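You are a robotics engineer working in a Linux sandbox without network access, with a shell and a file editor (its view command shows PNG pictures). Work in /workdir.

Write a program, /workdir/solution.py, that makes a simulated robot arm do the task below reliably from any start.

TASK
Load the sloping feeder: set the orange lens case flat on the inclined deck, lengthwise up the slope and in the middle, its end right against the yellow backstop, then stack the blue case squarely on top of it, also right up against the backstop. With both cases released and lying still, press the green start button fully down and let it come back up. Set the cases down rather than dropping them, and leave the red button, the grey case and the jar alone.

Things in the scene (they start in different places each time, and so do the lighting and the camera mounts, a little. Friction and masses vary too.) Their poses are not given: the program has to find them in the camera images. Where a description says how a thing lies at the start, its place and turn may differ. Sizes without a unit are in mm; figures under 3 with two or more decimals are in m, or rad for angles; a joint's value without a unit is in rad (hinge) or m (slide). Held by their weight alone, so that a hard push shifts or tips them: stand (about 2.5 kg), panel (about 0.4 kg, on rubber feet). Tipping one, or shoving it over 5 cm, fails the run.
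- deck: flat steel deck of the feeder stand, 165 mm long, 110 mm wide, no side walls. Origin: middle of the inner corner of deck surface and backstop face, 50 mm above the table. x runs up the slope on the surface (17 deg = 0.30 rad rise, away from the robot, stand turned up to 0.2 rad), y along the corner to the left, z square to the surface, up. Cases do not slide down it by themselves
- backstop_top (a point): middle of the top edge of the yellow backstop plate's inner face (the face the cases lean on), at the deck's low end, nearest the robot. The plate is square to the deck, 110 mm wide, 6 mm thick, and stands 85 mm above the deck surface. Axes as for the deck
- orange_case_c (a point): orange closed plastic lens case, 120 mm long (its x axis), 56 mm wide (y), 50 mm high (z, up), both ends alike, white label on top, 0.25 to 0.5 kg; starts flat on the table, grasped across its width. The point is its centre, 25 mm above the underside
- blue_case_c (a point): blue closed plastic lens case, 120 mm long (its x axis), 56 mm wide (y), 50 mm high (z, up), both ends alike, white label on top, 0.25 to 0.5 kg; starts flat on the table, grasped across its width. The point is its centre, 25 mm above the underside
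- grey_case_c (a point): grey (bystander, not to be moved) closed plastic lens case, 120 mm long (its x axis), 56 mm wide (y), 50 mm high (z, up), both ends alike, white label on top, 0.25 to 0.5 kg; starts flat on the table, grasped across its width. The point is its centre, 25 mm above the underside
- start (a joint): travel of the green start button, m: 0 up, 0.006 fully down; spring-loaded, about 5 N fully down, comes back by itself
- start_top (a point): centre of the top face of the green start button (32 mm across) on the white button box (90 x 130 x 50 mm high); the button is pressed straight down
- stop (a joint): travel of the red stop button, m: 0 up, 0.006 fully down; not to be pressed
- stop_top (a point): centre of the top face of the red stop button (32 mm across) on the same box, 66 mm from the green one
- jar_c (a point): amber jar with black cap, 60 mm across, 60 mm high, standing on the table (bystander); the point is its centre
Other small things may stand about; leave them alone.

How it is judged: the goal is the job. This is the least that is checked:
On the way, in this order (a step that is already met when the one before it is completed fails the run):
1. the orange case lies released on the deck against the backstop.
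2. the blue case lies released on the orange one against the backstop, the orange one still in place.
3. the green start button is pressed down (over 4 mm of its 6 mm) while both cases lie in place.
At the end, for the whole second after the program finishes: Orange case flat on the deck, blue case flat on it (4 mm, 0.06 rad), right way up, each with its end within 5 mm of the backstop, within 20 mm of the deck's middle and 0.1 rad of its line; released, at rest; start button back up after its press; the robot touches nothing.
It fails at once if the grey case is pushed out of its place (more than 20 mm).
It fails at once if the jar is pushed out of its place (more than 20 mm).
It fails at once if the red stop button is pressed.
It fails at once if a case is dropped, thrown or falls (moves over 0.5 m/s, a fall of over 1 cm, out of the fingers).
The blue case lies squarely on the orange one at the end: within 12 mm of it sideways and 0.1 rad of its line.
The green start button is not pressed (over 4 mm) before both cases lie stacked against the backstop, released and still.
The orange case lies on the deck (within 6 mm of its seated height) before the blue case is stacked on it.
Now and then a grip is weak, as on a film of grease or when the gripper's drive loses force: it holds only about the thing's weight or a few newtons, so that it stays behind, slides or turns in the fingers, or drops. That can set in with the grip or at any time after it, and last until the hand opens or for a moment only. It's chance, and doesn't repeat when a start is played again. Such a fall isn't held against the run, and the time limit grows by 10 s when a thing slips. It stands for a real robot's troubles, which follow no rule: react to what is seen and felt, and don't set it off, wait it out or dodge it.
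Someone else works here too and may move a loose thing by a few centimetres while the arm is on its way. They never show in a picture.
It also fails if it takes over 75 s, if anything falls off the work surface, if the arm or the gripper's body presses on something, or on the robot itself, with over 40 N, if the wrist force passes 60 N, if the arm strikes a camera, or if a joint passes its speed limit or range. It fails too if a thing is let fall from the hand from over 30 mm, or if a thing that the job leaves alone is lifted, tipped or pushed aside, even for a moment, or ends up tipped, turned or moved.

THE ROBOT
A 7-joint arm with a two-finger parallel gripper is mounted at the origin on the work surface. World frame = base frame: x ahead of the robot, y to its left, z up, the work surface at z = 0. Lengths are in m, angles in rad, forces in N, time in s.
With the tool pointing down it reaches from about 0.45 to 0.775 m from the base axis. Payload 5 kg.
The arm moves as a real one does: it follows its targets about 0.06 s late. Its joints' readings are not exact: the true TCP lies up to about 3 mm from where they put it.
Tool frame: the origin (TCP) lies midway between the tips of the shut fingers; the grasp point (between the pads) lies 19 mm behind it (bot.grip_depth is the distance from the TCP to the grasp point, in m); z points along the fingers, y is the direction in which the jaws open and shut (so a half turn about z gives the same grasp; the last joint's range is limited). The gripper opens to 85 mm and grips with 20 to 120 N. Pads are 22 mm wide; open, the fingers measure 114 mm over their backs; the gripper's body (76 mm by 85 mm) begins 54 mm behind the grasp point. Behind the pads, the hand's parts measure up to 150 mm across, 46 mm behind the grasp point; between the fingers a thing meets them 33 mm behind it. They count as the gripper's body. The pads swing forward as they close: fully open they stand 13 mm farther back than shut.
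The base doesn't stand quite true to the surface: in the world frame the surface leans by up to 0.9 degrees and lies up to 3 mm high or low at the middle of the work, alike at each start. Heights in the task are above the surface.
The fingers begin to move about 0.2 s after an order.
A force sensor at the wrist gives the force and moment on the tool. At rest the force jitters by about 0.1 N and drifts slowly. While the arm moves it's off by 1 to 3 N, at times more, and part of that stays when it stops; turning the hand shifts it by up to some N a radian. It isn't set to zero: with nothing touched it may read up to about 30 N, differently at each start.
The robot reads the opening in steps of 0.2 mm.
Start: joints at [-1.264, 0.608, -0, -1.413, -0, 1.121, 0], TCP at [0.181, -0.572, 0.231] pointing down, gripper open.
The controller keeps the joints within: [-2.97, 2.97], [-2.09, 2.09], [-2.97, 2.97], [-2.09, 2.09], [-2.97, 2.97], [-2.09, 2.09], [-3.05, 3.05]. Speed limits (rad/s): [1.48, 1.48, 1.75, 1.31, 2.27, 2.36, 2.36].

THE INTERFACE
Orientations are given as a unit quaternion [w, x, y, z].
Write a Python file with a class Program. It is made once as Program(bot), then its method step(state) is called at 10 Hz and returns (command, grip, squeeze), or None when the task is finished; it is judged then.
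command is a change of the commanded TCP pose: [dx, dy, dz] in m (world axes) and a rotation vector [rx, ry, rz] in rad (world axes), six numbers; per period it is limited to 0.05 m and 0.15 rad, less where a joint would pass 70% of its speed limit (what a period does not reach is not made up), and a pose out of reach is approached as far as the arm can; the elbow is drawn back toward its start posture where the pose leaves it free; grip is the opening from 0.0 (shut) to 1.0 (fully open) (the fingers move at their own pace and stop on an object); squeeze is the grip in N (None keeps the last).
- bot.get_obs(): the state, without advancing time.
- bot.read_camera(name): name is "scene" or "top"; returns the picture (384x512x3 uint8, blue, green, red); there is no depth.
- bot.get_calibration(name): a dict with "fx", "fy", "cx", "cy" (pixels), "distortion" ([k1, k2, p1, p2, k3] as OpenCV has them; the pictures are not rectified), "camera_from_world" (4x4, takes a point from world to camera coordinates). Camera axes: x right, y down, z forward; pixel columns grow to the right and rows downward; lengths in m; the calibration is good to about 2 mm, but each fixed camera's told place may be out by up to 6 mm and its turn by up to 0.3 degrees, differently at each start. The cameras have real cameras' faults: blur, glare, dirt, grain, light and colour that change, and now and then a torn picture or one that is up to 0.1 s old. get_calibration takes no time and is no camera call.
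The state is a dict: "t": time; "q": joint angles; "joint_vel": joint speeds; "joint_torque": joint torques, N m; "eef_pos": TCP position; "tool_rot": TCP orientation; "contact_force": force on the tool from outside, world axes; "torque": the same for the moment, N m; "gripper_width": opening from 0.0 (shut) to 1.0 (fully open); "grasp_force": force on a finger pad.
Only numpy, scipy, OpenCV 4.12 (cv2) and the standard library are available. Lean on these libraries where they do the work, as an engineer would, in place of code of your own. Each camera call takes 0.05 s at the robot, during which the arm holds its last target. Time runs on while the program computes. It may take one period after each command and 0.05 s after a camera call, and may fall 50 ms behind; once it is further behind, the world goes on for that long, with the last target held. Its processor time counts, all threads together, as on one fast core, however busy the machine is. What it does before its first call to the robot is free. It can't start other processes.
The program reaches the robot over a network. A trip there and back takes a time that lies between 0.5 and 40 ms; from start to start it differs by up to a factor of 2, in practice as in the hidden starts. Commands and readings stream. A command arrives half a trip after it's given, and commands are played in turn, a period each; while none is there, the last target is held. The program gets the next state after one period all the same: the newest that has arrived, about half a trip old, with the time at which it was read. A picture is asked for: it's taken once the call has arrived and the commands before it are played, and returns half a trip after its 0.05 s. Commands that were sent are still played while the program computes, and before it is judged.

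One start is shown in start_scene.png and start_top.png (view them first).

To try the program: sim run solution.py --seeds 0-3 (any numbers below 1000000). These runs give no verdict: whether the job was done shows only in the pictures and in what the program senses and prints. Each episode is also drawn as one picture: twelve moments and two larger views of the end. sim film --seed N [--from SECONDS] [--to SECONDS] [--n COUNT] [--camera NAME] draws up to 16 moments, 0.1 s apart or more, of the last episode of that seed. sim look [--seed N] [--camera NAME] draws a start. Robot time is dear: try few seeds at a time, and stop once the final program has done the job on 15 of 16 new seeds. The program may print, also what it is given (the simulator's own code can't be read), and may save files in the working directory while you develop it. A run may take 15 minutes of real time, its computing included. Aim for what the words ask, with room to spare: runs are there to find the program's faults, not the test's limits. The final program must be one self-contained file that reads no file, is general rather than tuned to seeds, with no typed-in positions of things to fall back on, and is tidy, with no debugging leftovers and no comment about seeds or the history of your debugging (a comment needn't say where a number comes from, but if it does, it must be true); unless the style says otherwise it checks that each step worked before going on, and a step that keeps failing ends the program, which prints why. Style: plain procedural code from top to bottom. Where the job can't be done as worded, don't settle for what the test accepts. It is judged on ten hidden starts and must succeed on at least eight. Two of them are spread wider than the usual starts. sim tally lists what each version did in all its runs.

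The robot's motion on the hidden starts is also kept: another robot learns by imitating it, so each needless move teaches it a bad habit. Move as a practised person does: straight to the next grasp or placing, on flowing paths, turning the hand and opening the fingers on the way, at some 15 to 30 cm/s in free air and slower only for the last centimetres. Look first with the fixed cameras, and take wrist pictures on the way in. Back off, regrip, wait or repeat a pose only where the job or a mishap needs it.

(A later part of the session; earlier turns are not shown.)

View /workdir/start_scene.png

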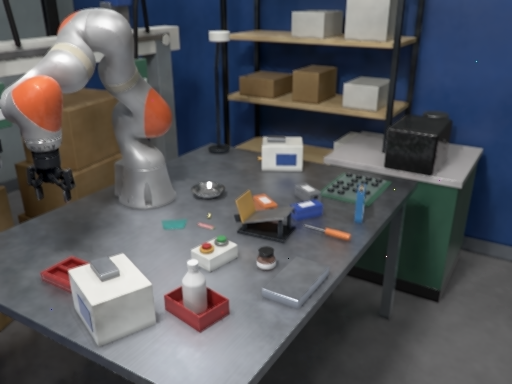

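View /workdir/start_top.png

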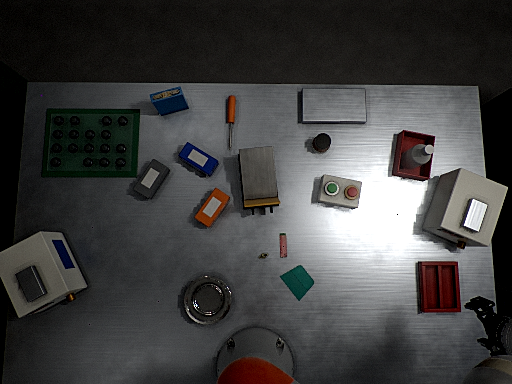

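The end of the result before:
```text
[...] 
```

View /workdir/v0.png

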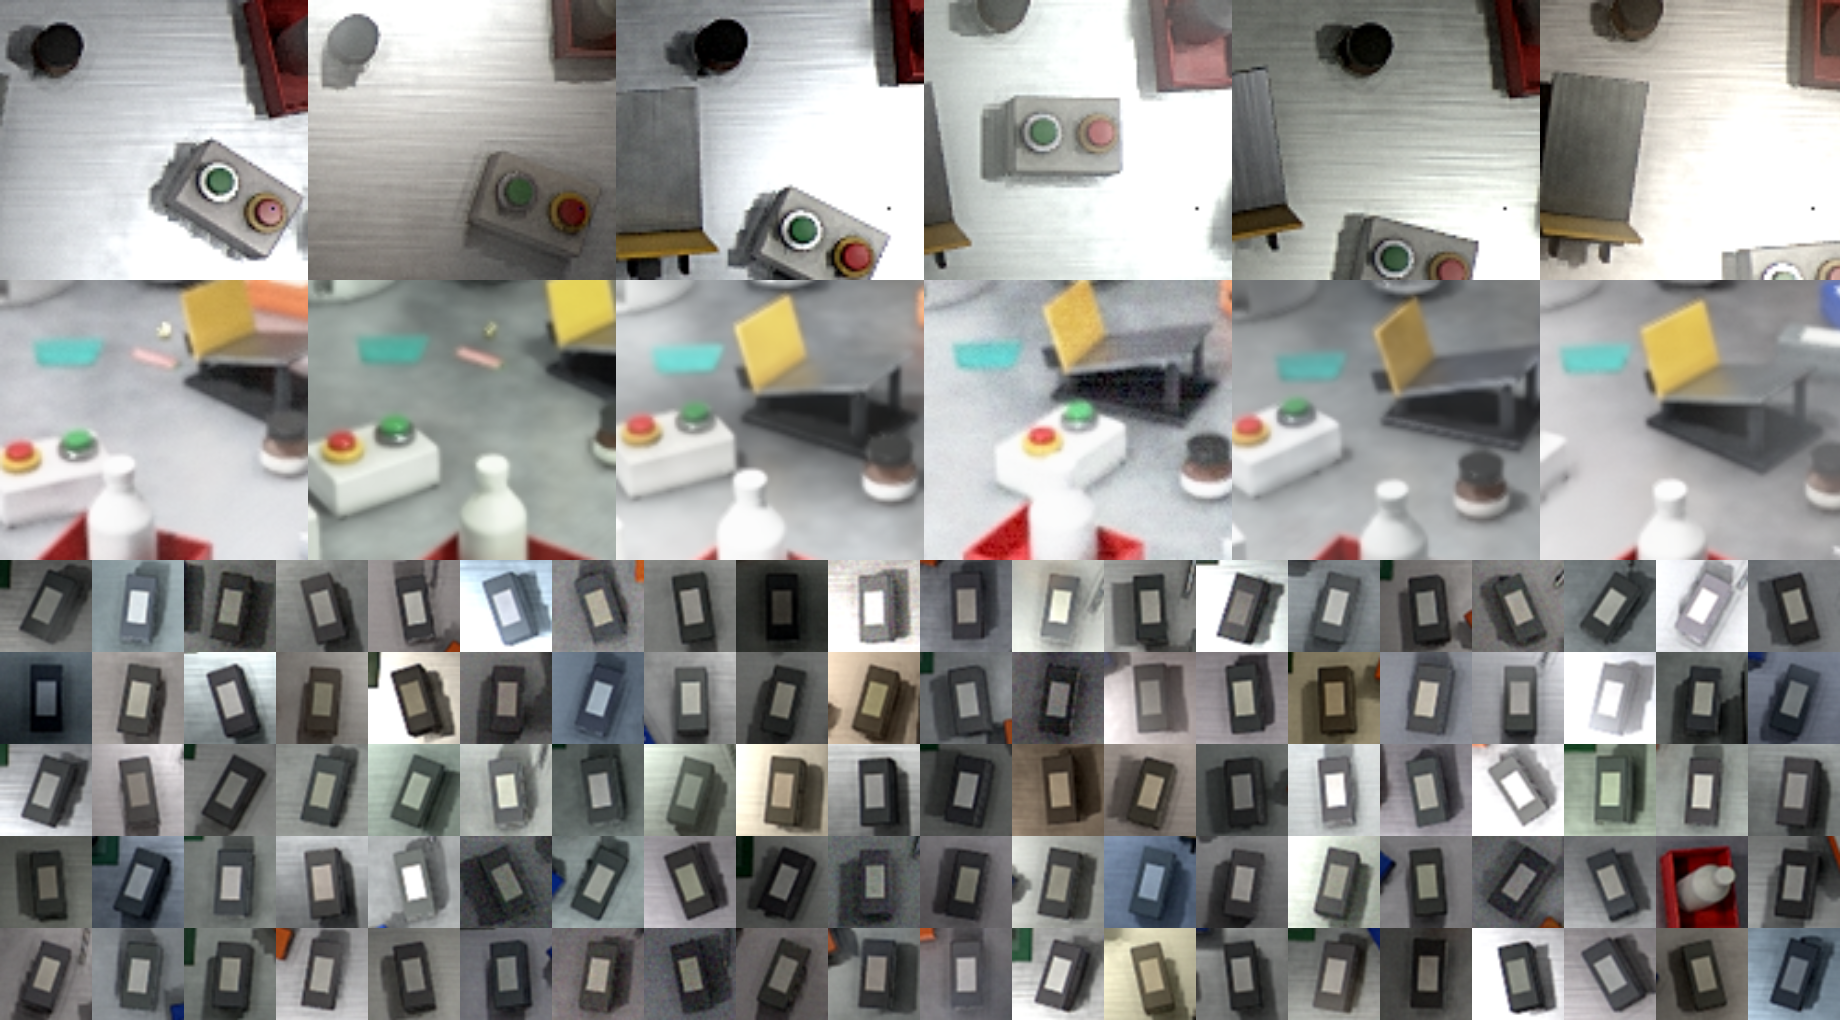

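```bash
cd /workdir; cat > solution.py <<'E'
"""Load the sloping feeder with the orange and the blue case, then press the green start button.

The top camera finds the things while the arm is clear of them. The scene camera checks each one
again just before the hand reaches it, and the wrist force finds the backstop, the seat and the
end of the button's travel. Poses are 4x4 matrices; steps that move the arm are generators of commands.
"""
import itertools
from types import SimpleNamespace

import cv2
import numpy as np
from scipy.interpolate import BSpline
from scipy.optimize import least_squares
from scipy.spatial.transform import Rotation, Slerp

cv2.setNumThreads(1)

# The things
STACK = ("orange", "blue")
CASE = np.array([0.120, 0.056, 0.050])
LABEL = np.array([0.060, 0.036])
SLOPE = 0.30
DECK_HEIGHT = 0.050
BUTTON_HEIGHT = 0.072
BUTTON_SPACING = 0.066
PLATE_BOX = ([-0.006, -0.055, 0.0], [0.0, 0.055, 0.085])
STAND_BOXES = [PLATE_BOX,
               ([0.0, -0.058, -0.090], [0.165, 0.058, 0.0]),
               ([-0.035, -0.058, -0.050], [0.0, 0.058, 0.020])]
HUES = {"orange": (18, 13), "blue": (227, 16), "yellow": (42, 13), "green": (132, 28)}

# The arm
PERIOD = 0.1
SHOULDER, UPPER_ARM, FOREARM, WRIST_TO_TCP = 0.36, 0.42, 0.40, 0.30
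JOINT_SPEEDS = np.array([1.48, 1.48, 1.31, 2.27, 2.36, 2.36])  # without joint 3
FULL_OPENING = 0.085
SQUEEZE = 35.0
GRASP_HEIGHT = 0.014  # TCP above the underside of the case
SPEED, ACCELERATION = 0.30, 0.7
CREEP_SPEED = 0.006
TOUCH_FORCE, BUMP_FORCE = 3.0, 18.0
MAX_MISHAPS = 4

UP = np.array([0.0, 0.0, 1.0])


class Mishap(Exception):
    """A step did not work and may be tried again."""


class Failure(Exception):
    """The job cannot go on."""


# ---------------------------------------------------------------- geometry

def pose(xyz=(0, 0, 0), yaw=0.0, pitch=0.0, roll=0.0):
    T = np.eye(4)
    T[:3, :3] = Rotation.from_euler("ZYX", [yaw, pitch, roll]).as_matrix()
    T[:3, 3] = xyz
    return T


def shifted(T, offset):
    return pose(offset) @ T


def transform(T, points):
    return np.asarray(points) @ np.swapaxes(T[..., :3, :3], -1, -2) + T[..., None, :3, 3]


def heading(T):
    return np.arctan2(T[1, 0], T[0, 0])


def corners(low, high):
    return np.array(list(itertools.product(*zip(low, high))))


def table_height(x, y):
    """The lean of the work surface in the base frame, measured by touching it at four places."""
    return 0.0035 * (x - 0.55) - 0.0051 * y


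def on_table(x, y, height, yaw=0.0, pitch=0.0):
    return pose((x, y, table_height(x, y) + height), yaw, pitch)


def seat_pose(world, level):
    """Where the case of this level belongs: against the backstop, in line with the one below."""
    side = (np.linalg.inv(world["deck"]) @ world[STACK[0]])[1, 3] if level else 0.0
    return world["deck"] @ pose((CASE[0] / 2, side, CASE[2] * (level + 0.5)))


def obstacles(world, without=()):
    """The known things as boxes (pose, low corner, high corner)."""
    boxes = [(world[name], -CASE / 2, CASE / 2) for name in (*STACK, "grey")
             if name in world and name not in without]
    if "deck" not in without:
        boxes += [(world["deck"], *box) for box in STAND_BOXES]
    return boxes


def hand_boxes(opening):
    """The gripper as boxes in the tool frame."""
    half = opening / 2
    tip = -0.013 * (opening / FULL_OPENING) ** 2.7
    boxes = [([-0.038, -0.043, -0.165], [0.038, 0.043, -0.073])]
    for side in (1, -1):
        boxes += [([-0.011, side * half, tip - 0.030], [0.011, side * (half + 0.0145), tip]),
                  ([-0.014, side * half, tip - 0.045], [0.014, side * (half + 0.024), tip - 0.030]),
                  ([-0.018, side * 0.020, -0.115], [0.018, side * max(half + 0.032, 0.065), tip - 0.045])]
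    return boxes


def edge_points(low, high):
    """Points along the edges of a box, at most 2 cm apart."""
    counts = np.ceil(np.abs(np.subtract(high, low)) / 0.02).astype(int)
    index = np.indices(counts + 1).reshape(3, -1).T
    index = index[((index == 0) | (index == counts)).sum(1) >= 2]
    return low + index / counts * np.subtract(high, low)


def hand_points(opening):
    return np.vstack([edge_points(*box) for box in hand_boxes(opening)])


def clearance(tools, points, boxes):
    """For each tool pose, the least distance from points fixed to the tool to the boxes."""
    least = np.inf
    for T, low, high in boxes:
        local = transform(np.linalg.inv(T) @ tools, points)
        beyond = np.maximum(low - local, local - high)
        distance = np.linalg.norm(np.maximum(beyond, 0), axis=-1) + np.minimum(beyond.max(-1), 0)
        least = np.minimum(least, distance.min(-1))
    return least


def joint_angles(tools):
    """Joints 1, 2, 4, 5, 6 and 7 for each tool pose, with the elbow upright."""
    x, y, z = (tools[:, :3, 3] - WRIST_TO_TCP * tools[:, :3, 2] - SHOULDER * UP).T
    span = np.sqrt(x * x + y * y + z * z)
    q1 = np.arctan2(y, x)
    q4 = -np.arccos(np.clip((span ** 2 - UPPER_ARM ** 2 - FOREARM ** 2) / (2 * UPPER_ARM * FOREARM), -1, 1))
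    q2 = np.arccos(z / span) + np.arctan2(FOREARM * np.sin(q4), UPPER_ARM + FOREARM * np.cos(q4))
    forearm = Rotation.from_euler("ZY", np.column_stack([q1, q2 - q4]))
    wrist = forearm.inv() * Rotation.from_matrix(tools[:, :3, :3]) * Rotation.from_euler("z", np.pi)
    return np.column_stack([q1, q2, q4, wrist.as_euler("ZYZ")])


def strain(tools):
    """How far each pose takes the arm towards a joint limit or a singular posture; 0 when at ease."""
    _, _, q4, q5, q6, q7 = np.abs(joint_angles(tools)).T
    return np.maximum([q4 - 1.98, 0.70 - q4, q5 - 1.2, 0.35 - q6, q7 - 2.8], 0).sum(0)


# ---------------------------------------------------------------- vision

CELL = 0.003
GRID_X, GRID_Y = np.meshgrid(np.arange(0.2, 0.95, CELL), np.arange(-0.65, 0.7, CELL), indexing="ij")
GRID = np.dstack([GRID_X, GRID_Y, table_height(GRID_X, GRID_Y)])
BALL = np.vstack([corners([-0.6] * 3, [0.6] * 3), np.eye(3), -np.eye(3)])

# A shape is a convex solid of one colour and, if it has one, the patch on it that lacks the colour.
CASE_SHAPE = (corners(-CASE / 2, CASE / 2), corners([*-LABEL / 2, CASE[2] / 2], [*LABEL / 2, CASE[2] / 2]))
PLATE_SHAPE = (corners(*PLATE_BOX), None)
BUTTON_SHAPE = (np.array([[0.016 * np.cos(a), 0.016 * np.sin(a), z]
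                          for a in np.arange(12) * np.pi / 6 for z in (-0.007, 0.0)]), None)


def look(robot, name, frames=1):
    """Take a picture and split it into hue, colourfulness and brightness, with the table as grey."""
    image = np.median([robot.bot.read_camera(name) for _ in range(frames)], axis=0).astype(np.float32)
    robot.state = robot.bot.get_obs()
    cal = robot.bot.get_calibration(name)
    view = SimpleNamespace(T=np.array(cal["camera_from_world"], float),
                           K=np.array([[cal["fx"], 0, cal["cx"]], [0, cal["fy"], cal["cy"]], [0, 0, 1]]),
                           distortion=np.array(cal["distortion"], float), arm=arm_solids(robot.state))
    if name == "scene":
        view.T[:2, 3] += robot.scene_shift
    view.eye = np.linalg.inv(view.T)[:3, 3]
    image = cv2.GaussianBlur(image, (0, 0), 0.6)
    u, v = project(view, GRID[::12, ::12].reshape(-1, 3)).astype(int).T
    table = image[v.clip(0, image.shape[0] - 1), u.clip(0, image.shape[1] - 1)] + 1
    table = table[table.max(1) <= max(240, np.percentile(table.max(1), 10))]
    image /= 255 * np.median(table / table.mean(1, keepdims=True), axis=0)
    view.hue, saturation, value = cv2.split(cv2.cvtColor(image, cv2.COLOR_BGR2HSV))
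    view.chroma = saturation * value / (value + 0.06)
    view.grey = np.log(value + 0.06)
    return view


def tool_pose(state):
    T = pose(state["eef_pos"])
    T[:3, :3] = Rotation.from_quat(np.roll(state["tool_rot"], -1)).as_matrix()
    return T


def arm_solids(state):
    """Convex solids that together enclose the arm and the hand."""
    tool = tool_pose(state)
    shoulder = SHOULDER * UP
    elbow = shoulder + UPPER_ARM * pose(yaw=state["q"][0], pitch=state["q"][1])[:3, 2]
    wrist, flange = transform(tool, [[0, 0, -WRIST_TO_TCP], [0, 0, -0.2]])
    links = [(shoulder, elbow, 0.11), (elbow, wrist, 0.11), (wrist, flange, 0.07)]
    return ([np.vstack([a + radius * BALL, b + radius * BALL]) for a, b, radius in links]
            + [transform(tool, corners(*box)) for box in hand_boxes(state["gripper_width"] * FULL_OPENING)])


def project(view, points):
    zero = np.zeros(3)
    return cv2.projectPoints(transform(view.T, points), zero, zero, view.K, view.distortion)[0][:, 0]


def colour_map(view, colour):
    centre, width = HUES[colour]
    off = (view.hue - centre + 180) % 360 - 180
    return view.chroma * np.exp(-np.square(np.square(off / width)))


def outline_mask(view, solids, margin):
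    mask = np.zeros(view.hue.shape, np.uint8)
    for solid in solids:
        cv2.fillConvexPoly(mask, cv2.convexHull(project(view, solid).round().astype(np.int32)), 1)
    return cv2.dilate(mask, np.ones((2 * margin + 1, 2 * margin + 1), np.uint8)) > 0


def unblocked(view, T, boxes):
    """The pixels in which neither the arm nor a nearer box can hide a thing at pose T."""
    distance = np.linalg.norm(T[:3, 3] - view.eye)
    solids = [transform(B, corners(low, high)) for B, low, high in boxes]
    solids = [s for s in solids if np.linalg.norm(s.mean(0) - view.eye) < distance]
    solids += [s for s in view.arm if np.linalg.norm(s - view.eye, axis=1).min() < distance]
    return ~outline_mask(view, solids, 1)


def render(view, shape, T, u, v):
    """How much of each pixel (u, v) the shape's colour covers."""
    def cover(solid):
        hull = cv2.convexHull(project(view, transform(T, solid)).astype(np.float32))[:, 0].astype(float)
        edge = np.roll(hull, -1, 0) - hull
        edge /= np.linalg.norm(edge, axis=1, keepdims=True) + 1e-9
        depth = edge[:, :1] * (v - hull[:, 1:]) - edge[:, 1:] * (u - hull[:, :1])
        return 0.5 + 0.5 * np.tanh(depth.min(0) / 1.1)

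    solid, patch = shape
    return cover(solid) if patch is None else cover(solid) - cover(patch)


def normalised(values):
    values = values - values.sum() / max(len(values), 1)
    return values / (np.linalg.norm(values) + 1e-6)


def fit(views, colour, shape, place, start, boxes=()):
    """Adjust p so that the shape at place(p) matches the pictures; p holds two shifts, then turns.

    Returns p, the match (a correlation, 1 at best) and the share of the shape in sight.
    """
    start = np.array(start, float)
    T = place(start)
    patches, in_sight = [], 0.0
    for view in views:
        solid, free = [transform(T, shape[0])], unblocked(view, T, boxes)
        share = free[outline_mask(view, solid, 0)].mean()
        in_sight = max(in_sight, share)
        if share > 0.1:
            v, u = np.nonzero(outline_mask(view, solid, 5) & free)
            patches.append((view, u, v, normalised(colour_map(view, colour)[v, u])))
    if not patches:
        return start, 0.0, in_sight
    scale = np.array([0.003, 0.003, 0.06])[:len(start)]

    def misfit(x):
        T = place(start + (x - 1) * scale)
        errors = [normalised(render(view, shape, T, u, v)) - seen for view, u, v, seen in patches]
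        return np.concatenate([*errors, 0.02 * (x - 1)])

    result = least_squares(misfit, np.ones(len(start)), diff_step=0.01, ftol=2e-3, max_nfev=10)
    return start + (result.x - 1) * scale, 1 - result.cost / len(patches), in_sight


def track(view, colour, shape, place, boxes, turns=(0.0,)):
    """As fit, for a thing expected at p = 0 that may lie some centimetres from there."""
    size = 3 if len(turns) > 1 else 2
    T = place(np.zeros(size))
    centre, *moved = [project(view, transform(place(p[:size]), [shape[0].mean(0)]))[0]
                      for p in 0.01 * np.array([[0, 0, 0], [1, 0, 0], [0, 1, 0]])]
    shift_per_pixel = 0.01 * np.linalg.inv(np.transpose(moved - centre))
    half, reach = 26, 18
    u0, v0 = centre.round().astype(int)

    def window(image):
        side = 2 * (half + reach) + 1
        return cv2.getRectSubPix(image.astype(np.float32), (side, side), (float(u0), float(v0)))

    seen, free = window(colour_map(view, colour)), window(unblocked(view, T, boxes))
    level = max(0.2, np.sort((seen * free).ravel())[-int(0.02 * seen.size if shape[1] is not None else 20)])
    evidence = free * (2 * np.minimum(seen / level, 1) - 1)
    dv, du = np.mgrid[-reach:reach + 1, -reach:reach + 1]
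    shifts = np.dstack([du, dv]) @ shift_per_pixel.T
    distance = np.linalg.norm(shifts, axis=2)
    v, u = np.mgrid[-half:half + 1, -half:half + 1].reshape(2, -1)
    candidates = []
    for turn in turns:
        template = render(view, shape, place(np.array([0, 0, turn])[:size]), u + u0, v + v0)
        template = (template / template.sum()).reshape(2 * half + 1, -1).astype(np.float32)
        score = cv2.matchTemplate(evidence, template, cv2.TM_CCORR) - distance - 0.05 * abs(turn)
        score[distance > 0.08] = -np.inf
        best = np.unravel_index(score.argmax(), score.shape)
        candidates.append((score[best], *shifts[best], turn))
    return fit([view], colour, shape, place, max(candidates)[1:1 + size], boxes)


def slid(T):
    """Poses for a thing that has moved over its support: p = (x, y[, turn])."""
    return lambda p: T @ pose((p[0], p[1], 0), *p[2:])


def slipped(T):
    """Poses for a case that has moved in its own upright plane: p = (x, z, pitch)."""
    return lambda p: T @ pose((p[0], 0, p[1]), pitch=p[2])


def plan_view(view, image, height):
    """The image as seen from straight above on GRID, true for things of the given height."""
    nodes = GRID[::5, ::5] + height * UP
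    pixels = project(view, nodes.reshape(-1, 3)).reshape(*nodes.shape[:2], 2).astype(np.float32)
    pixels = cv2.warpAffine(pixels, 5.0 * np.eye(2, 3), GRID_X.shape[::-1], borderMode=cv2.BORDER_REPLICATE)
    return cv2.remap(image.astype(np.float32), pixels, None, cv2.INTER_LINEAR)


def contrast(plus, minus):
    return (plus / plus.sum() - minus / minus.sum()).astype(np.float32)


def template_axes(yaw=0.0):
    """Distances from the middle of a plan-view template along and across the given heading."""
    x, y = np.mgrid[-28:29, -28:29] * CELL
    return np.abs(np.cos(yaw) * x + np.sin(yaw) * y), np.abs(np.cos(yaw) * y - np.sin(yaw) * x)


def best_cell(scores, yaws):
    k, i, j = np.unravel_index(np.argmax(scores), np.shape(scores))
    return GRID_X[i, j], GRID_Y[i, j], yaws[k]


def case_regions(yaw):
    """Template masks: a case's label, the rest of its top, and a band around it."""
    a, b = template_axes(yaw)
    label = (a < LABEL[0] / 2) & (b < LABEL[1] / 2)
    top = (a < CASE[0] / 2) & (b < CASE[1] / 2)
    return label, top & ~label, (a < CASE[0] / 2 + 0.015) & (b < CASE[1] / 2 + 0.015) & ~top


def spot_case(top, colour):
    """A coloured case's rough pose, as if it stood on the table."""
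    seen = np.minimum(colour_map(top, colour), 0.3) * ~outline_mask(top, top.arm, 1)
    plan = plan_view(top, seen, CASE[2])
    yaws = np.arange(12) * np.pi / 12
    scores = [cv2.filter2D(plan, -1, contrast(rim, label) + contrast(rim, around))
              for label, rim, around in map(case_regions, yaws)]
    x, y, yaw = best_cell(scores, yaws)
    return on_table(x, y, CASE[2] / 2, yaw)


def find_grey_case(top):
    """The grey case: a label that is lighter than an even, colourless rim."""
    plan = plan_view(top, top.grey, CASE[2])
    plan = np.clip(plan - cv2.GaussianBlur(plan, (0, 0), 4), -0.08, 0.08)
    colourful = cv2.blur(plan_view(top, np.maximum(top.chroma - 0.15, 0), CASE[2]), (21, 21))
    yaws = np.arange(24) * np.pi / 24
    scores = [cv2.filter2D(plan, -1, contrast(label, rim) + 0.5 * contrast(around, rim)) - colourful
              for label, rim, around in map(case_regions, yaws)]
    x, y, yaw = best_cell(scores, yaws)
    return on_table(x, y, CASE[2] / 2, yaw)


def find_deck(top):
    """The deck's frame, from the outline of the yellow backstop."""
    plan = plan_view(top, np.minimum(colour_map(top, "yellow"), 0.4), 2 * DECK_HEIGHT)
    yaws = np.linspace(-0.3, 0.3, 5)
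    scores = [cv2.filter2D(plan, -1, contrast((a < 0.01) & (b < 0.055),
                                              (a < 0.03) & (b < 0.075) & ((a > 0.015) | (b > 0.055))))
              for a, b in map(template_axes, yaws)]
    x, y, yaw = best_cell(scores, yaws)

    def place(p):
        return on_table(p[0], p[1], DECK_HEIGHT, p[2], -SLOPE)

    p, match, _ = fit([top], "yellow", PLATE_SHAPE, place, (x + 0.018, y, yaw))
    if match < 0.55:
        raise Mishap("the feeder is not to be seen")
    return place(p)


def find_button(top, scene):
    """The top of the start button: a green spot at the right distance from the stop button's yellow collar."""
    r = np.hypot(*template_axes())

    def spots(view, colour, inner, outer):
        plan = plan_view(view, np.minimum(colour_map(view, colour), 0.25), BUTTON_HEIGHT - 0.004)
        return cv2.filter2D(plan, -1, contrast((r >= inner) & (r < outer), (r > outer + 0.005) & (r < 0.04)))

    collar = cv2.dilate(spots(top, "yellow", 0.017, 0.024), np.uint8(abs(r - BUTTON_SPACING) < 0.005))
    from_side = cv2.dilate(spots(scene, "green", 0, 0.016), np.uint8(r < 0.012))
    x, y, _ = best_cell([spots(top, "green", 0, 0.016) + collar + from_side], [0])
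    place = slid(on_table(x, y, BUTTON_HEIGHT))
    for view, needed in ((top, 0.8), (scene, 0.6)):
        p, match, _ = fit([view], "green", BUTTON_SHAPE, place, (0, 0))
        if match > needed:
            return place(p)
    raise Mishap("the start button is not to be seen")


def survey(robot):
    """Find everything at the start, and bring the scene camera into line with the top camera."""
    robot.scene_shift = np.zeros(2)
    top, scene = look(robot, "top", 3), look(robot, "scene")
    world = {"deck": find_deck(top), "grey": find_grey_case(top)}
    for colour in STACK:
        place = slid(spot_case(top, colour))
        p, match, _ = fit([top], colour, CASE_SHAPE, place, (0, 0, 0))
        if match < 0.65:
            raise Mishap(f"the {colour} case is not to be seen")
        world[colour] = place(p)
    robot.scene_shift, match, _ = track(scene, "yellow", PLATE_SHAPE,
                                        lambda p: shifted(world["deck"], p @ scene.T[:2, :3]), [])
    if match < 0.6:
        raise Mishap("the two cameras do not agree on the feeder")
    scene.T[:2, 3] += robot.scene_shift
    world["button"] = find_button(top, scene)
    return world


def check_deck(scene, world, without=()):
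    """Follow the feeder if it has been moved."""
    deck = world["deck"]

    def place(p):
        return shifted(deck, (p[0], p[1], 0))

    p, match, in_sight = track(scene, "yellow", PLATE_SHAPE, place, obstacles(world, ("deck", *without)))
    if match > 0.8 and in_sight > 0.5 and np.hypot(*p) > 0.012:
        print("the feeder has been moved")
        world["deck"] = place(p)


def find_case_again(top, scene, world, colour):
    """A case's pose after a mishap: on the table, on the deck or on another case."""
    rough = spot_case(top, colour)
    ray = rough[:3, 3] + CASE[2] / 2 * UP - top.eye
    supports = [(on_table(*rough[:2, 3], 0.0), (1.0, 1.0)), (world["deck"] @ pose((0.082, 0, 0)), (0.09, 0.06))]
    supports += [(world[name] @ pose(CASE[2] / 2 * UP), CASE[:2] / 2 + 0.01)
                 for name in (*STACK, "grey") if name != colour and name in world]
    found = []
    for support, extent in supports:
        eye, direction = transform(np.linalg.inv(support), [top.eye])[0], ray @ support[:3, :3]
        x, y, _ = eye + direction * (CASE[2] - eye[2]) / direction[2]
        if abs(x) < extent[0] and abs(y) < extent[1]:
            place = slid(support @ pose((x, y, CASE[2] / 2), heading(rough) - heading(support)))
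            boxes = [box for box in obstacles(world, (colour,))
                     if clearance(place((0, 0)), [[0, 0, 0.01]], [box]) > 0.04 or box[0] is not world["deck"]]
            p, match, _ = fit([top, scene], colour, CASE_SHAPE, place, (0, 0, 0), boxes)
            found.append((match, place(p)))
    match, T = max(found, key=lambda item: item[0])
    if match < 0.72:
        raise Mishap(f"the {colour} case is not to be seen lying flat, right way up")
    return T


def lies_in_place(world, level):
    error = np.linalg.inv(seat_pose(world, level)) @ world[STACK[level]]
    x, y, z = np.abs(error[:3, 3])
    return x < 0.003 and y < (0.008 if level else 0.014) and z < 0.01 and abs(error[1, 0]) < 0.06


# ---------------------------------------------------------------- planning

def choose_grasp(robot, world, colour, level):
    """The grasp that best keeps the hand clear of other things and the joints at ease, here and on the deck.

    Returns the tool pose, the opening and the case's pose in the tool frame once it is held.
    """
    case, seat = world[colour], seat_pose(world, level)
    options = np.array(list(itertools.product((0, np.pi), (0, 0.12, 0.24), (0, 0.01, 0.02, -0.008),
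                                              (0, -0.005, 0.005))))
    flip, lean, along, across = options.T
    grips = np.tile(np.eye(4), (len(options), 1, 1))
    grips[:, :3, :3] = Rotation.from_euler("YX", np.column_stack([lean, np.full_like(lean, np.pi)])).as_matrix()
    grips[:, :3, 3] = robot.bot.grip_depth * (grips[:, :3, 2] + UP) + (GRASP_HEIGHT - CASE[2] / 2) * UP
    grips[:, 0, 3] += along
    tools = np.array([case @ pose((0, y, 0), yaw) for y, yaw in zip(across, flip)]) @ grips
    turn = Rotation.from_matrix(seat[:3, :3].T @ (tools @ np.linalg.inv(grips))[:, :3, :3]).magnitude()
    cost = (0.003 * turn + 0.003 * lean + 0.15 * np.abs(along) + 0.05 * np.abs(across)
            + 0.05 * (strain(tools) + strain(seat @ grips) + strain(seat @ pose((0, 0, 0.04)) @ grips)))
    choices = []
    for opening in (FULL_OPENING, 0.077, 0.070):
        inside = (opening - CASE[1]) / 2 - np.abs(across)
        outside = clearance(tools, hand_points(opening), obstacles(world, (colour,)))
        merit = np.minimum(inside, outside) - cost
        choices.append((merit.max(), opening, merit.argmax(), min(inside[merit.argmax()], outside[merit.argmax()])))
    _, opening, best, room = max(choices)
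    return tools[best], opening, np.linalg.inv(grips[best]), room


def between(start, end, positions, progress):
    """Poses at the given positions that turn from start to end as progress goes from 0 to 1."""
    path = np.tile(np.eye(4), (len(positions), 1, 1))
    path[:, :3, :3] = Slerp([0, 1], Rotation.from_matrix([start[:3, :3], end[:3, :3]]))(progress).as_matrix()
    path[:, :3, 3] = positions
    return path


def line(start, end):
    s = np.linspace(0, 1, 30)
    return between(start, end, start[:3, 3] + np.outer(s, end[:3, 3] - start[:3, 3]), s)


def arch(start, end, rise, fall):
    """A rounded path around the base that leaves start along rise and comes down to end against fall."""
    a, b = start[:3, 3], end[:3, 3]
    x, y, z = np.transpose([a, a + 0.4 * rise, a + rise, b + fall, b + 0.4 * fall, b])
    control = np.column_stack([np.hypot(x, y), np.arctan2(y, x), z])
    s = np.linspace(0, 4, 81)
    radius, bearing, z = BSpline([0, 0, 0, 1, 2, 3, 4, 4, 4], control, 2)(s).T
    progress = 0.5 - 0.5 * np.cos(np.pi * np.clip((s - 1) / 2, 0, 1))
    outward = np.column_stack([np.cos(bearing), np.sin(bearing), 0 * z])
    path = between(start, end, radius[:, None] * outward + z[:, None] * UP, progress)

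    # The hand turns the way that keeps the last joint in its range.
    q7 = joint_angles(path)[:, 5]
    wound = np.unwrap(q7)[-1] - q7[-1]
    path[:, :3, :3] = Rotation.from_rotvec(np.outer(wound * progress, UP)).as_matrix() @ path[:, :3, :3]
    return path


def route(start, end, points, boxes, rise, fall, normal=UP, margin=0.025):
    """The lowest arch, with at least the given rise and fall, that keeps the points clear of the boxes."""
    lift = -start[:3, 2] if start[2, 2] < -0.9 else UP
    for extra in np.arange(0, 0.2, 0.015):
        height = min(start[2, 3] + rise, end[2, 3] + fall) + extra
        path = arch(start, end, lift * max(rise, height - start[2, 3]), normal * max(fall, height - end[2, 3]))
        room = clearance(path[::2], points, boxes)
        from_start, from_end = (np.linalg.norm(path[::2, :3, 3] - T[:3, 3], axis=1) for T in (start, end))
        wanted = np.minimum(room[0] + 0.3 * np.maximum(from_start - 0.06, 0), room[-1] + 0.2 * from_end)
        if np.all(room > np.minimum(wanted, margin) - 0.003):
            break
    return path


def timed(path, speed, entry_speed, exit_speed):
    """The path's pose at each period, within limits on speed, acceleration and joint speed."""
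    steps = np.diff(path[:, :3, 3], axis=0)
    length = np.linalg.norm(steps, axis=1) + 1e-9
    rotations = Rotation.from_matrix(path[:, :3, :3])
    turn = (rotations[1:] * rotations[:-1].inv()).magnitude()
    bend = np.linalg.norm(np.gradient(steps / length[:, None], axis=0), axis=1)
    joints = np.abs(np.diff(np.unwrap(joint_angles(path), axis=0), axis=0))
    least_time = np.max([length / speed, turn / 1.3, np.sqrt(length * bend / (1.5 * ACCELERATION)),
                         (joints / (0.6 * JOINT_SPEEDS)).max(1)], axis=0)
    effort = length + 0.08 * turn
    s = np.r_[0, np.cumsum(effort)]
    cap = np.r_[entry_speed, (effort / least_time)[1:], exit_speed]
    v = np.sqrt((cap ** 2 + 2 * ACCELERATION * np.abs(s[:, None] - s)).min(1))
    t = np.r_[0, np.cumsum(2 * effort / (v[1:] + v[:-1]))]
    ticks = np.linspace(0, t[-1], int(np.ceil(t[-1] / PERIOD)) + 1)[1:]
    poses = np.tile(np.eye(4), (len(ticks), 1, 1))
    poses[:, :3, :3] = Slerp(t, rotations)(ticks).as_matrix()
    poses[:, :3, 3] = np.transpose([np.interp(ticks, t, axis) for axis in path[:, :3, 3].T])
    return poses


# ---------------------------------------------------------------- motion

def command(robot, target):
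    turn = Rotation.from_matrix(target[:3, :3] @ robot.target[:3, :3].T).as_rotvec()
    change = np.r_[target[:3, 3] - robot.target[:3, 3], turn]
    robot.target = target
    return change, robot.opening / FULL_OPENING, SQUEEZE


def opening_now(robot):
    return robot.state["gripper_width"] * FULL_OPENING


def holding(robot):
    return robot.opening == 0 and 0.047 < opening_now(robot) < 0.064


def check_grip(robot):
    if robot.held is not None and not holding(robot):
        robot.held = None
        raise Mishap("the case slipped out of the fingers")


def hold_still(robot, periods):
    for _ in range(periods):
        yield command(robot, robot.target)


def follow(robot, path, speed=SPEED, entry_speed=0.0, exit_speed=0.0, opening=None, periods_ahead=0):
    """Move along a path; the fingers are sent to the given opening so many periods before its end."""
    poses = timed(path, speed, entry_speed, exit_speed)
    rest, passed = robot.state["contact_force"], [robot.target] * 2
    for left, target in zip(range(len(poses), 0, -1), poses):
        if opening is not None and left <= periods_ahead:
            robot.opening = opening
        yield command(robot, target)
        if np.linalg.norm(robot.state["contact_force"] - rest) > BUMP_FORCE:
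            yield command(robot, passed[-2])
            raise Mishap("the hand bumped into something")
        check_grip(robot)
        passed.append(target)


def catch_up(robot):
    """Make up whatever part of the last move the controller left out."""
    goal = robot.target
    error = np.linalg.inv(goal) @ tool_pose(robot.state)
    if np.linalg.norm(error[:3, 3]) > 0.004 or Rotation.from_matrix(error[:3, :3]).magnitude() > 0.02:
        yield from hold_still(robot, 2)
        robot.target = tool_pose(robot.state)
        yield from follow(robot, line(robot.target, goal), 0.1)
        yield from hold_still(robot, 1)


def creep(robot, direction, distance, rest, speed=CREEP_SPEED, threshold=TOUCH_FORCE):
    """Move slowly until something is touched, then ease off. Returns the force felt, or None."""
    for _ in range(int(np.ceil(distance / (speed * PERIOD)))):
        yield command(robot, shifted(robot.target, speed * PERIOD * direction))
        check_grip(robot)
        force = robot.state["contact_force"] - rest
        if -force @ direction > threshold or np.linalg.norm(force) > 2 * threshold:
            ahead = (robot.target[:3, 3] - robot.state["eef_pos"]) @ direction
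            yield command(robot, shifted(robot.target, -(ahead + 0.0003) * direction))
            return force
    return None


def travel(robot, world, goal, opening, fall):
    """Take the empty hand over the things in its way to the goal, setting the fingers on the way."""
    boxes = obstacles(world)
    points = hand_points(max(robot.opening, opening))
    among_things = clearance(robot.target, points, boxes) < 0.02
    path = route(robot.target, goal, points, boxes, 0.06 if among_things else 0.0, fall)
    periods = len(timed(path, SPEED, 0.0, 0.04))
    yield from follow(robot, path, exit_speed=0.04, opening=opening, periods_ahead=max(periods - 4, 1))


# ---------------------------------------------------------------- the steps of the job

def confirm_case(robot, world, colour):
    """Look whether a case still lies where it did. Returns whether it was plainly seen to."""
    place = slid(world[colour])
    for _ in range(2):
        scene = look(robot, "scene")
        p, match, in_sight = track(scene, colour, CASE_SHAPE, place, obstacles(world, (colour,)),
                                   np.linspace(-0.5, 0.5, 5))
        if in_sight < 0.25 and np.hypot(*p[:2]) < 0.012:
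            return False
        if match > 0.6 and np.hypot(*p[:2]) < 0.010 and abs(p[2]) < 0.15:
            return in_sight > 0.4
    if match < 0.75 or in_sight < 0.5:
        raise Mishap(f"the {colour} case is no longer where it was")
    print(f"the {colour} case has been moved")
    world[colour] = place(p)
    return False


def pick(robot, world, level):
    """Grasp the case of this level across its width."""
    colour = STACK[level]
    for _ in range(3):
        planned_for = world[colour]
        grasp, opening, held, room = choose_grasp(robot, world, colour, level)
        if room < 0:
            raise Failure(f"there is no room for the fingers beside the {colour} case")
        normal = planned_for[:3, 2]
        hover = shifted(grasp, 0.060 * normal)
        if np.linalg.norm(hover[:3, 3] - robot.target[:3, 3]) < 0.08 and robot.opening > CASE[1] \
                and (robot.target[:3, 3] - hover[:3, 3]) @ normal > -0.01:
            yield from follow(robot, line(robot.target, hover), opening=opening, periods_ahead=np.inf)
        else:
            yield from travel(robot, world, hover, opening, 0.03)
        seen = confirm_case(robot, world, colour)
        if world[colour] is planned_for:
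            break
    else:
        raise Mishap(f"the {colour} case keeps moving")
    yield from catch_up(robot)

    # Where a finger might land on something, the tips feel their way past the level of the case's top.
    if not seen or room < 0.006:
        tip = min(high[2] for _, high in hand_boxes(opening)[1::3])
        level_with_top = CASE[2] - GRASP_HEIGHT + tip + 0.011 * abs(held[0, 2])
        yield from follow(robot, line(robot.target, shifted(grasp, (level_with_top + 0.004) * normal)), 0.1, 0.04)
        if (yield from creep(robot, -normal, 0.008, robot.state["contact_force"], 0.008, 4.0)) is not None:
            raise Mishap(f"a finger met something beside the {colour} case")
    yield from follow(robot, line(robot.target, grasp), 0.15, 0.04, opening=0.0, periods_ahead=1)

    for _ in range(12):
        before = opening_now(robot)
        yield from hold_still(robot, 1)
        if holding(robot) and abs(opening_now(robot) - before) < 0.001:
            robot.held = held
            return
    raise Mishap(f"the fingers did not close on the {colour} case")


def measure_grip(robot, world, colour):
    """Look how the case sits in the fingers and update robot.held. Returns whether it sits as planned."""
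    for _ in range(2):
        scene = look(robot, "scene")
        expected = tool_pose(robot.state) @ robot.held
        p, match, _ = track(scene, colour, CASE_SHAPE, slipped(expected), [], np.linspace(-0.9, 0.9, 7))
        as_planned = match > 0.7 and p[1] > -0.006 and abs(p[2]) < 0.07
        if as_planned:
            p[1:] = 0
            break
    if match > 0.7:
        robot.held = slipped(robot.held)(p)
    world[colour] = tool_pose(robot.state) @ robot.held
    check_deck(scene, world)
    return as_planned


def set_down(robot, world, level, margin):
    """Carry the held case to its seat, feel for the backstop and then for the seat, and let go."""
    colour = STACK[level]
    deck = world["deck"]
    upslope, normal = deck[:3, 0], deck[:3, 2]

    def over_seat(gap, height):
        return seat_pose(world, level) @ pose((gap, 0, height)) @ np.linalg.inv(robot.held)

    hand = hand_points(CASE[1])
    points = np.vstack([hand, transform(robot.held, edge_points(-CASE / 2, CASE / 2))])
    boxes = obstacles(world, (colour,))
    on_feeder = clearance(world[colour], [[0, 0, 0]], obstacles(world, (*STACK, "grey"))) < CASE[2] * level + 0.03
    yield from follow(robot, route(robot.target, over_seat(0.025, margin), points, boxes,
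                                   0.02 if on_feeder else 0.08, 0.01, normal, margin))
    as_planned = measure_grip(robot, world, colour)
    if not as_planned:
        print(f"the {colour} case has shifted in the fingers")
    yield from catch_up(robot)

    # A hand that would meet the backstop first sets the case down short of it, to be grasped anew.
    plate = [(world["deck"], *PLATE_BOX)]
    short = next((gap for gap in np.arange(0, 0.05, 0.005) if clearance(over_seat(gap, 0), hand, plate) > 0.004), 0.05)
    gap, height = (0.008, 0.005) if as_planned else (0.012, 0.010)
    rest = robot.state["contact_force"]
    yield from follow(robot, line(robot.target, over_seat(short + gap, height)), 0.08, exit_speed=0.01)
    at_backstop = False
    for _ in range(0 if short else 5):
        force = yield from creep(robot, -upslope, 0.024, rest, 0.009)
        if force is None or force @ normal < 0.7 * force @ upslope:
            at_backstop = force is not None
            break
        yield command(robot, shifted(robot.target, 0.002 * normal))
    seated = (yield from creep(robot, -normal, 0.025, rest, threshold=4.0)) is not None

    world[colour] = seat_pose(world, level) @ pose((short, 0, 0))
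    robot.held, robot.opening = None, FULL_OPENING
    yield from hold_still(robot, 3)
    if not (at_backstop and seated and as_planned):
        raise Mishap(f"the {colour} case may not lie against the backstop")


def check_stack(robot, world, count):
    """Look whether the released cases lie on their seats."""
    for _ in range(2):
        scene = look(robot, "scene")
        good = True
        for colour in STACK[:count]:
            boxes = obstacles(world, (colour, "deck"))
            p, match, _ = fit([scene], colour, CASE_SHAPE, slipped(world[colour]), (0, 0, 0), boxes)
            good &= match > 0.6 and np.abs(p[:2]).max() < 0.009 and abs(p[2]) < 0.09
        if good:
            return
    raise Mishap("the cases do not look well seated")


def step_aside_and_look(robot, world):
    """Clear the top camera's view and find the cases again. Returns how many lie in place."""
    robot.opening = FULL_OPENING
    yield from hold_still(robot, 3)
    robot.target = tool_pose(robot.state)
    bearing = np.arctan2(world["deck"][1, 3], world["deck"][0, 3]) - 0.5
    aside = pose((0.55 * np.cos(bearing), 0.55 * np.sin(bearing), 0.25), heading(world["deck"]), roll=np.pi)
    yield from follow(robot, route(robot.target, aside, hand_points(FULL_OPENING), obstacles(world), 0.10, 0.0))
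    top, scene = look(robot, "top", 3), look(robot, "scene")
    lower = world.pop("orange")
    del world["blue"]
    world["blue"] = find_case_again(top, scene, {**world, "orange": lower}, "blue")
    if np.linalg.norm((np.linalg.inv(lower) @ world["blue"])[:3, 3] - CASE[2] * UP) < 0.04:
        world["orange"] = lower
    else:
        world["orange"] = find_case_again(top, scene, world, "orange")
    check_deck(scene, world)
    return next((level for level in range(len(STACK)) if not lies_in_place(world, level)), len(STACK))


def press_start(robot, world):
    """Press the start button to its stop with the shut fingers and lift off again."""
    button = world["button"]
    yaws = heading(world["deck"]) + np.array([0, 0.5, -0.5, 1.0, -1.0, 1.5])
    tools = np.array([button @ pose(yaw=yaw, roll=np.pi) for yaw in yaws])
    room = np.minimum(clearance(tools, hand_points(0.0), obstacles(world)), 0.025)
    touch = tools[np.argmax(room - 0.001 * np.abs(yaws - yaws[0]))]
    yield from travel(robot, world, shifted(touch, 0.03 * UP), 0.0, 0.04)
    for _ in range(2):
        p, match, in_sight = track(look(robot, "scene"), "green", BUTTON_SHAPE, slid(button), [])
        if match < 0.7 or in_sight < 0.6 or np.hypot(*p) < 0.014:
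            break
    else:
        print("the button box has been moved")
        world["button"], touch = slid(button)(p), shifted(touch, (*p, 0))
        yield from follow(robot, line(robot.target, shifted(touch, 0.03 * UP)))
    yield from catch_up(robot)
    rest = robot.state["contact_force"]
    yield from follow(robot, line(robot.target, shifted(touch, 0.002 * UP)), 0.08, 0.04, 0.01)

    # The spring is felt over some millimetres, then the stop.
    felt = []
    while robot.target[2, 3] > touch[2, 3] - 0.013 and not (felt and felt[-1][1] > 8.0):
        speed = CREEP_SPEED if felt or robot.target[2, 3] < touch[2, 3] - 0.002 else 0.012
        yield command(robot, shifted(robot.target, -speed * PERIOD * UP))
        force = (robot.state["contact_force"] - rest)[2]
        if force > 2.0:
            felt.append((robot.state["eef_pos"][2], force))
    yield command(robot, shifted(robot.target, 0.001 * UP))
    yield from follow(robot, line(robot.target, shifted(touch, 0.04 * UP)), 0.12)
    if not felt or felt[-1][1] <= 8.0 or felt[0][0] - felt[-1][0] < 0.002:
        raise Mishap("the start button was not felt to go down")


def count_mishap(robot, mishap):
    robot.mishaps += 1
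    if robot.mishaps > MAX_MISHAPS:
        raise Failure(f"too many mishaps, the last: {mishap}")
    print(f"{mishap}; trying again")


def job(robot):
    world = None
    while world is None:
        try:
            world = survey(robot)
        except Mishap as mishap:
            count_mishap(robot, mishap)

    loaded, margin, unsure = 0, 0.028, False
    while loaded < len(STACK) or unsure:
        try:
            if unsure:
                loaded = yield from step_aside_and_look(robot, world)
                unsure = False
                continue
            if robot.held is None:
                yield from pick(robot, world, loaded)
            yield from set_down(robot, world, loaded, margin)
            check_stack(robot, world, loaded + 1)
            loaded += 1
        except Mishap as mishap:
            count_mishap(robot, mishap)
            if robot.held is None:
                unsure = True
            else:
                margin += 0.025

    while True:
        try:
            yield from press_start(robot, world)
            break
        except Mishap as mishap:
            count_mishap(robot, mishap)
    print("both cases are loaded and the start button has been pressed")


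class Program:
    def __init__(self, bot):
        self.robot = SimpleNamespace(bot=bot, state=None, target=None, opening=FULL_OPENING, held=None,
                                     scene_shift=np.zeros(2), mishaps=0)
        self.commands = job(self.robot)

    def step(self, state):
        self.robot.state = state
        if self.robot.target is None:
            self.robot.target = tool_pose(state)
        try:
            return next(self.commands, None)
        except Failure as failure:
            print(f"stopped: {failure}")
            return None
E
cat > off.py <<'E'
# offline: survey + plan on the saved looks (nominal calibration)
import pickle,time,sys,numpy as np,cv2
import solution as S
from solution import *
np.set_printoptions(precision=3,suppress=True,linewidth=200)
d=pickle.load(open('data/cap00.pkl','rb'))
class B:
    grip_depth=.0187
    def __init__(s,i): s.i=i
    def read_camera(s,n): return cv2.imread('looks/%s_%d.png'%(n,s.i))
    def get_obs(s): return d['st']
    def get_calibration(s,n): return d['cal_'+n]
W={}
for i in range(100):
    r=Program(B(i)).robot; r.state=d['st']; r.target=tool_pose(r.state); t0=time.time()
    try: w=survey(r)
    except Mishap as e: print(i,'MISHAP',e); continue
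    W[i]=dict(w)
    out=[i,'%.2f'%(time.time()-t0),r.scene_shift,w['grey'][:2,3],w['button'][:2,3]]
    for lv,c in enumerate(STACK):
        t0=time.time();g,op,held,room=choose_grasp(r,w,c,lv);t1=time.time()
        hov=shifted(g,.06*UP)
        pa=route(r.target,hov,hand_points(.085),obstacles(w),.06*lv,.03)
        end=seat_pose(w,lv)@pose((.025,0,.028))@np.linalg.inv(held)
        pts=np.vstack([hand_points(.056),transform(held,edge_points(-CASE/2,CASE/2))])
        t2=time.time();pb=route(g,end,pts,obstacles(w,(c,)),.08,.01,w['deck'][:3,2],.028);t3=time.time()
        r.target=seat_pose(w,lv)@np.linalg.inv(held); w[c]=seat_pose(w,lv)
        q=np.abs(joint_angles(np.concatenate([pa,pb,[r.target]])))
        out+=['| op %.0f room %.0f lean %.2f al %.0f h %.0f %.0f T %.1f %.1f q4 %.2f-%.2f q6 %.2f q7 %.1f cpu %.0f %.0f'%(op*1e3,room*1e3,abs(held[0,2]),np.linalg.inv(held)[0,3]*1e3,pa[:,2,3].max()*1e3,pb[:,2,3].max()*1e3,len(timed(pa,.3,0,0))/10,len(timed(pb,.3,0,0))/10,q[:,2].min(),q[:,2].max(),q[:,4].min(),q[:,5].max(),(t1-t0)*1e3,(t3-t2)*1e3)]
    print(*out)
pickle.dump(W,open('data/worlds.pkl','wb'))
E
OMP_NUM_THREADS=1 python3 off.py
```

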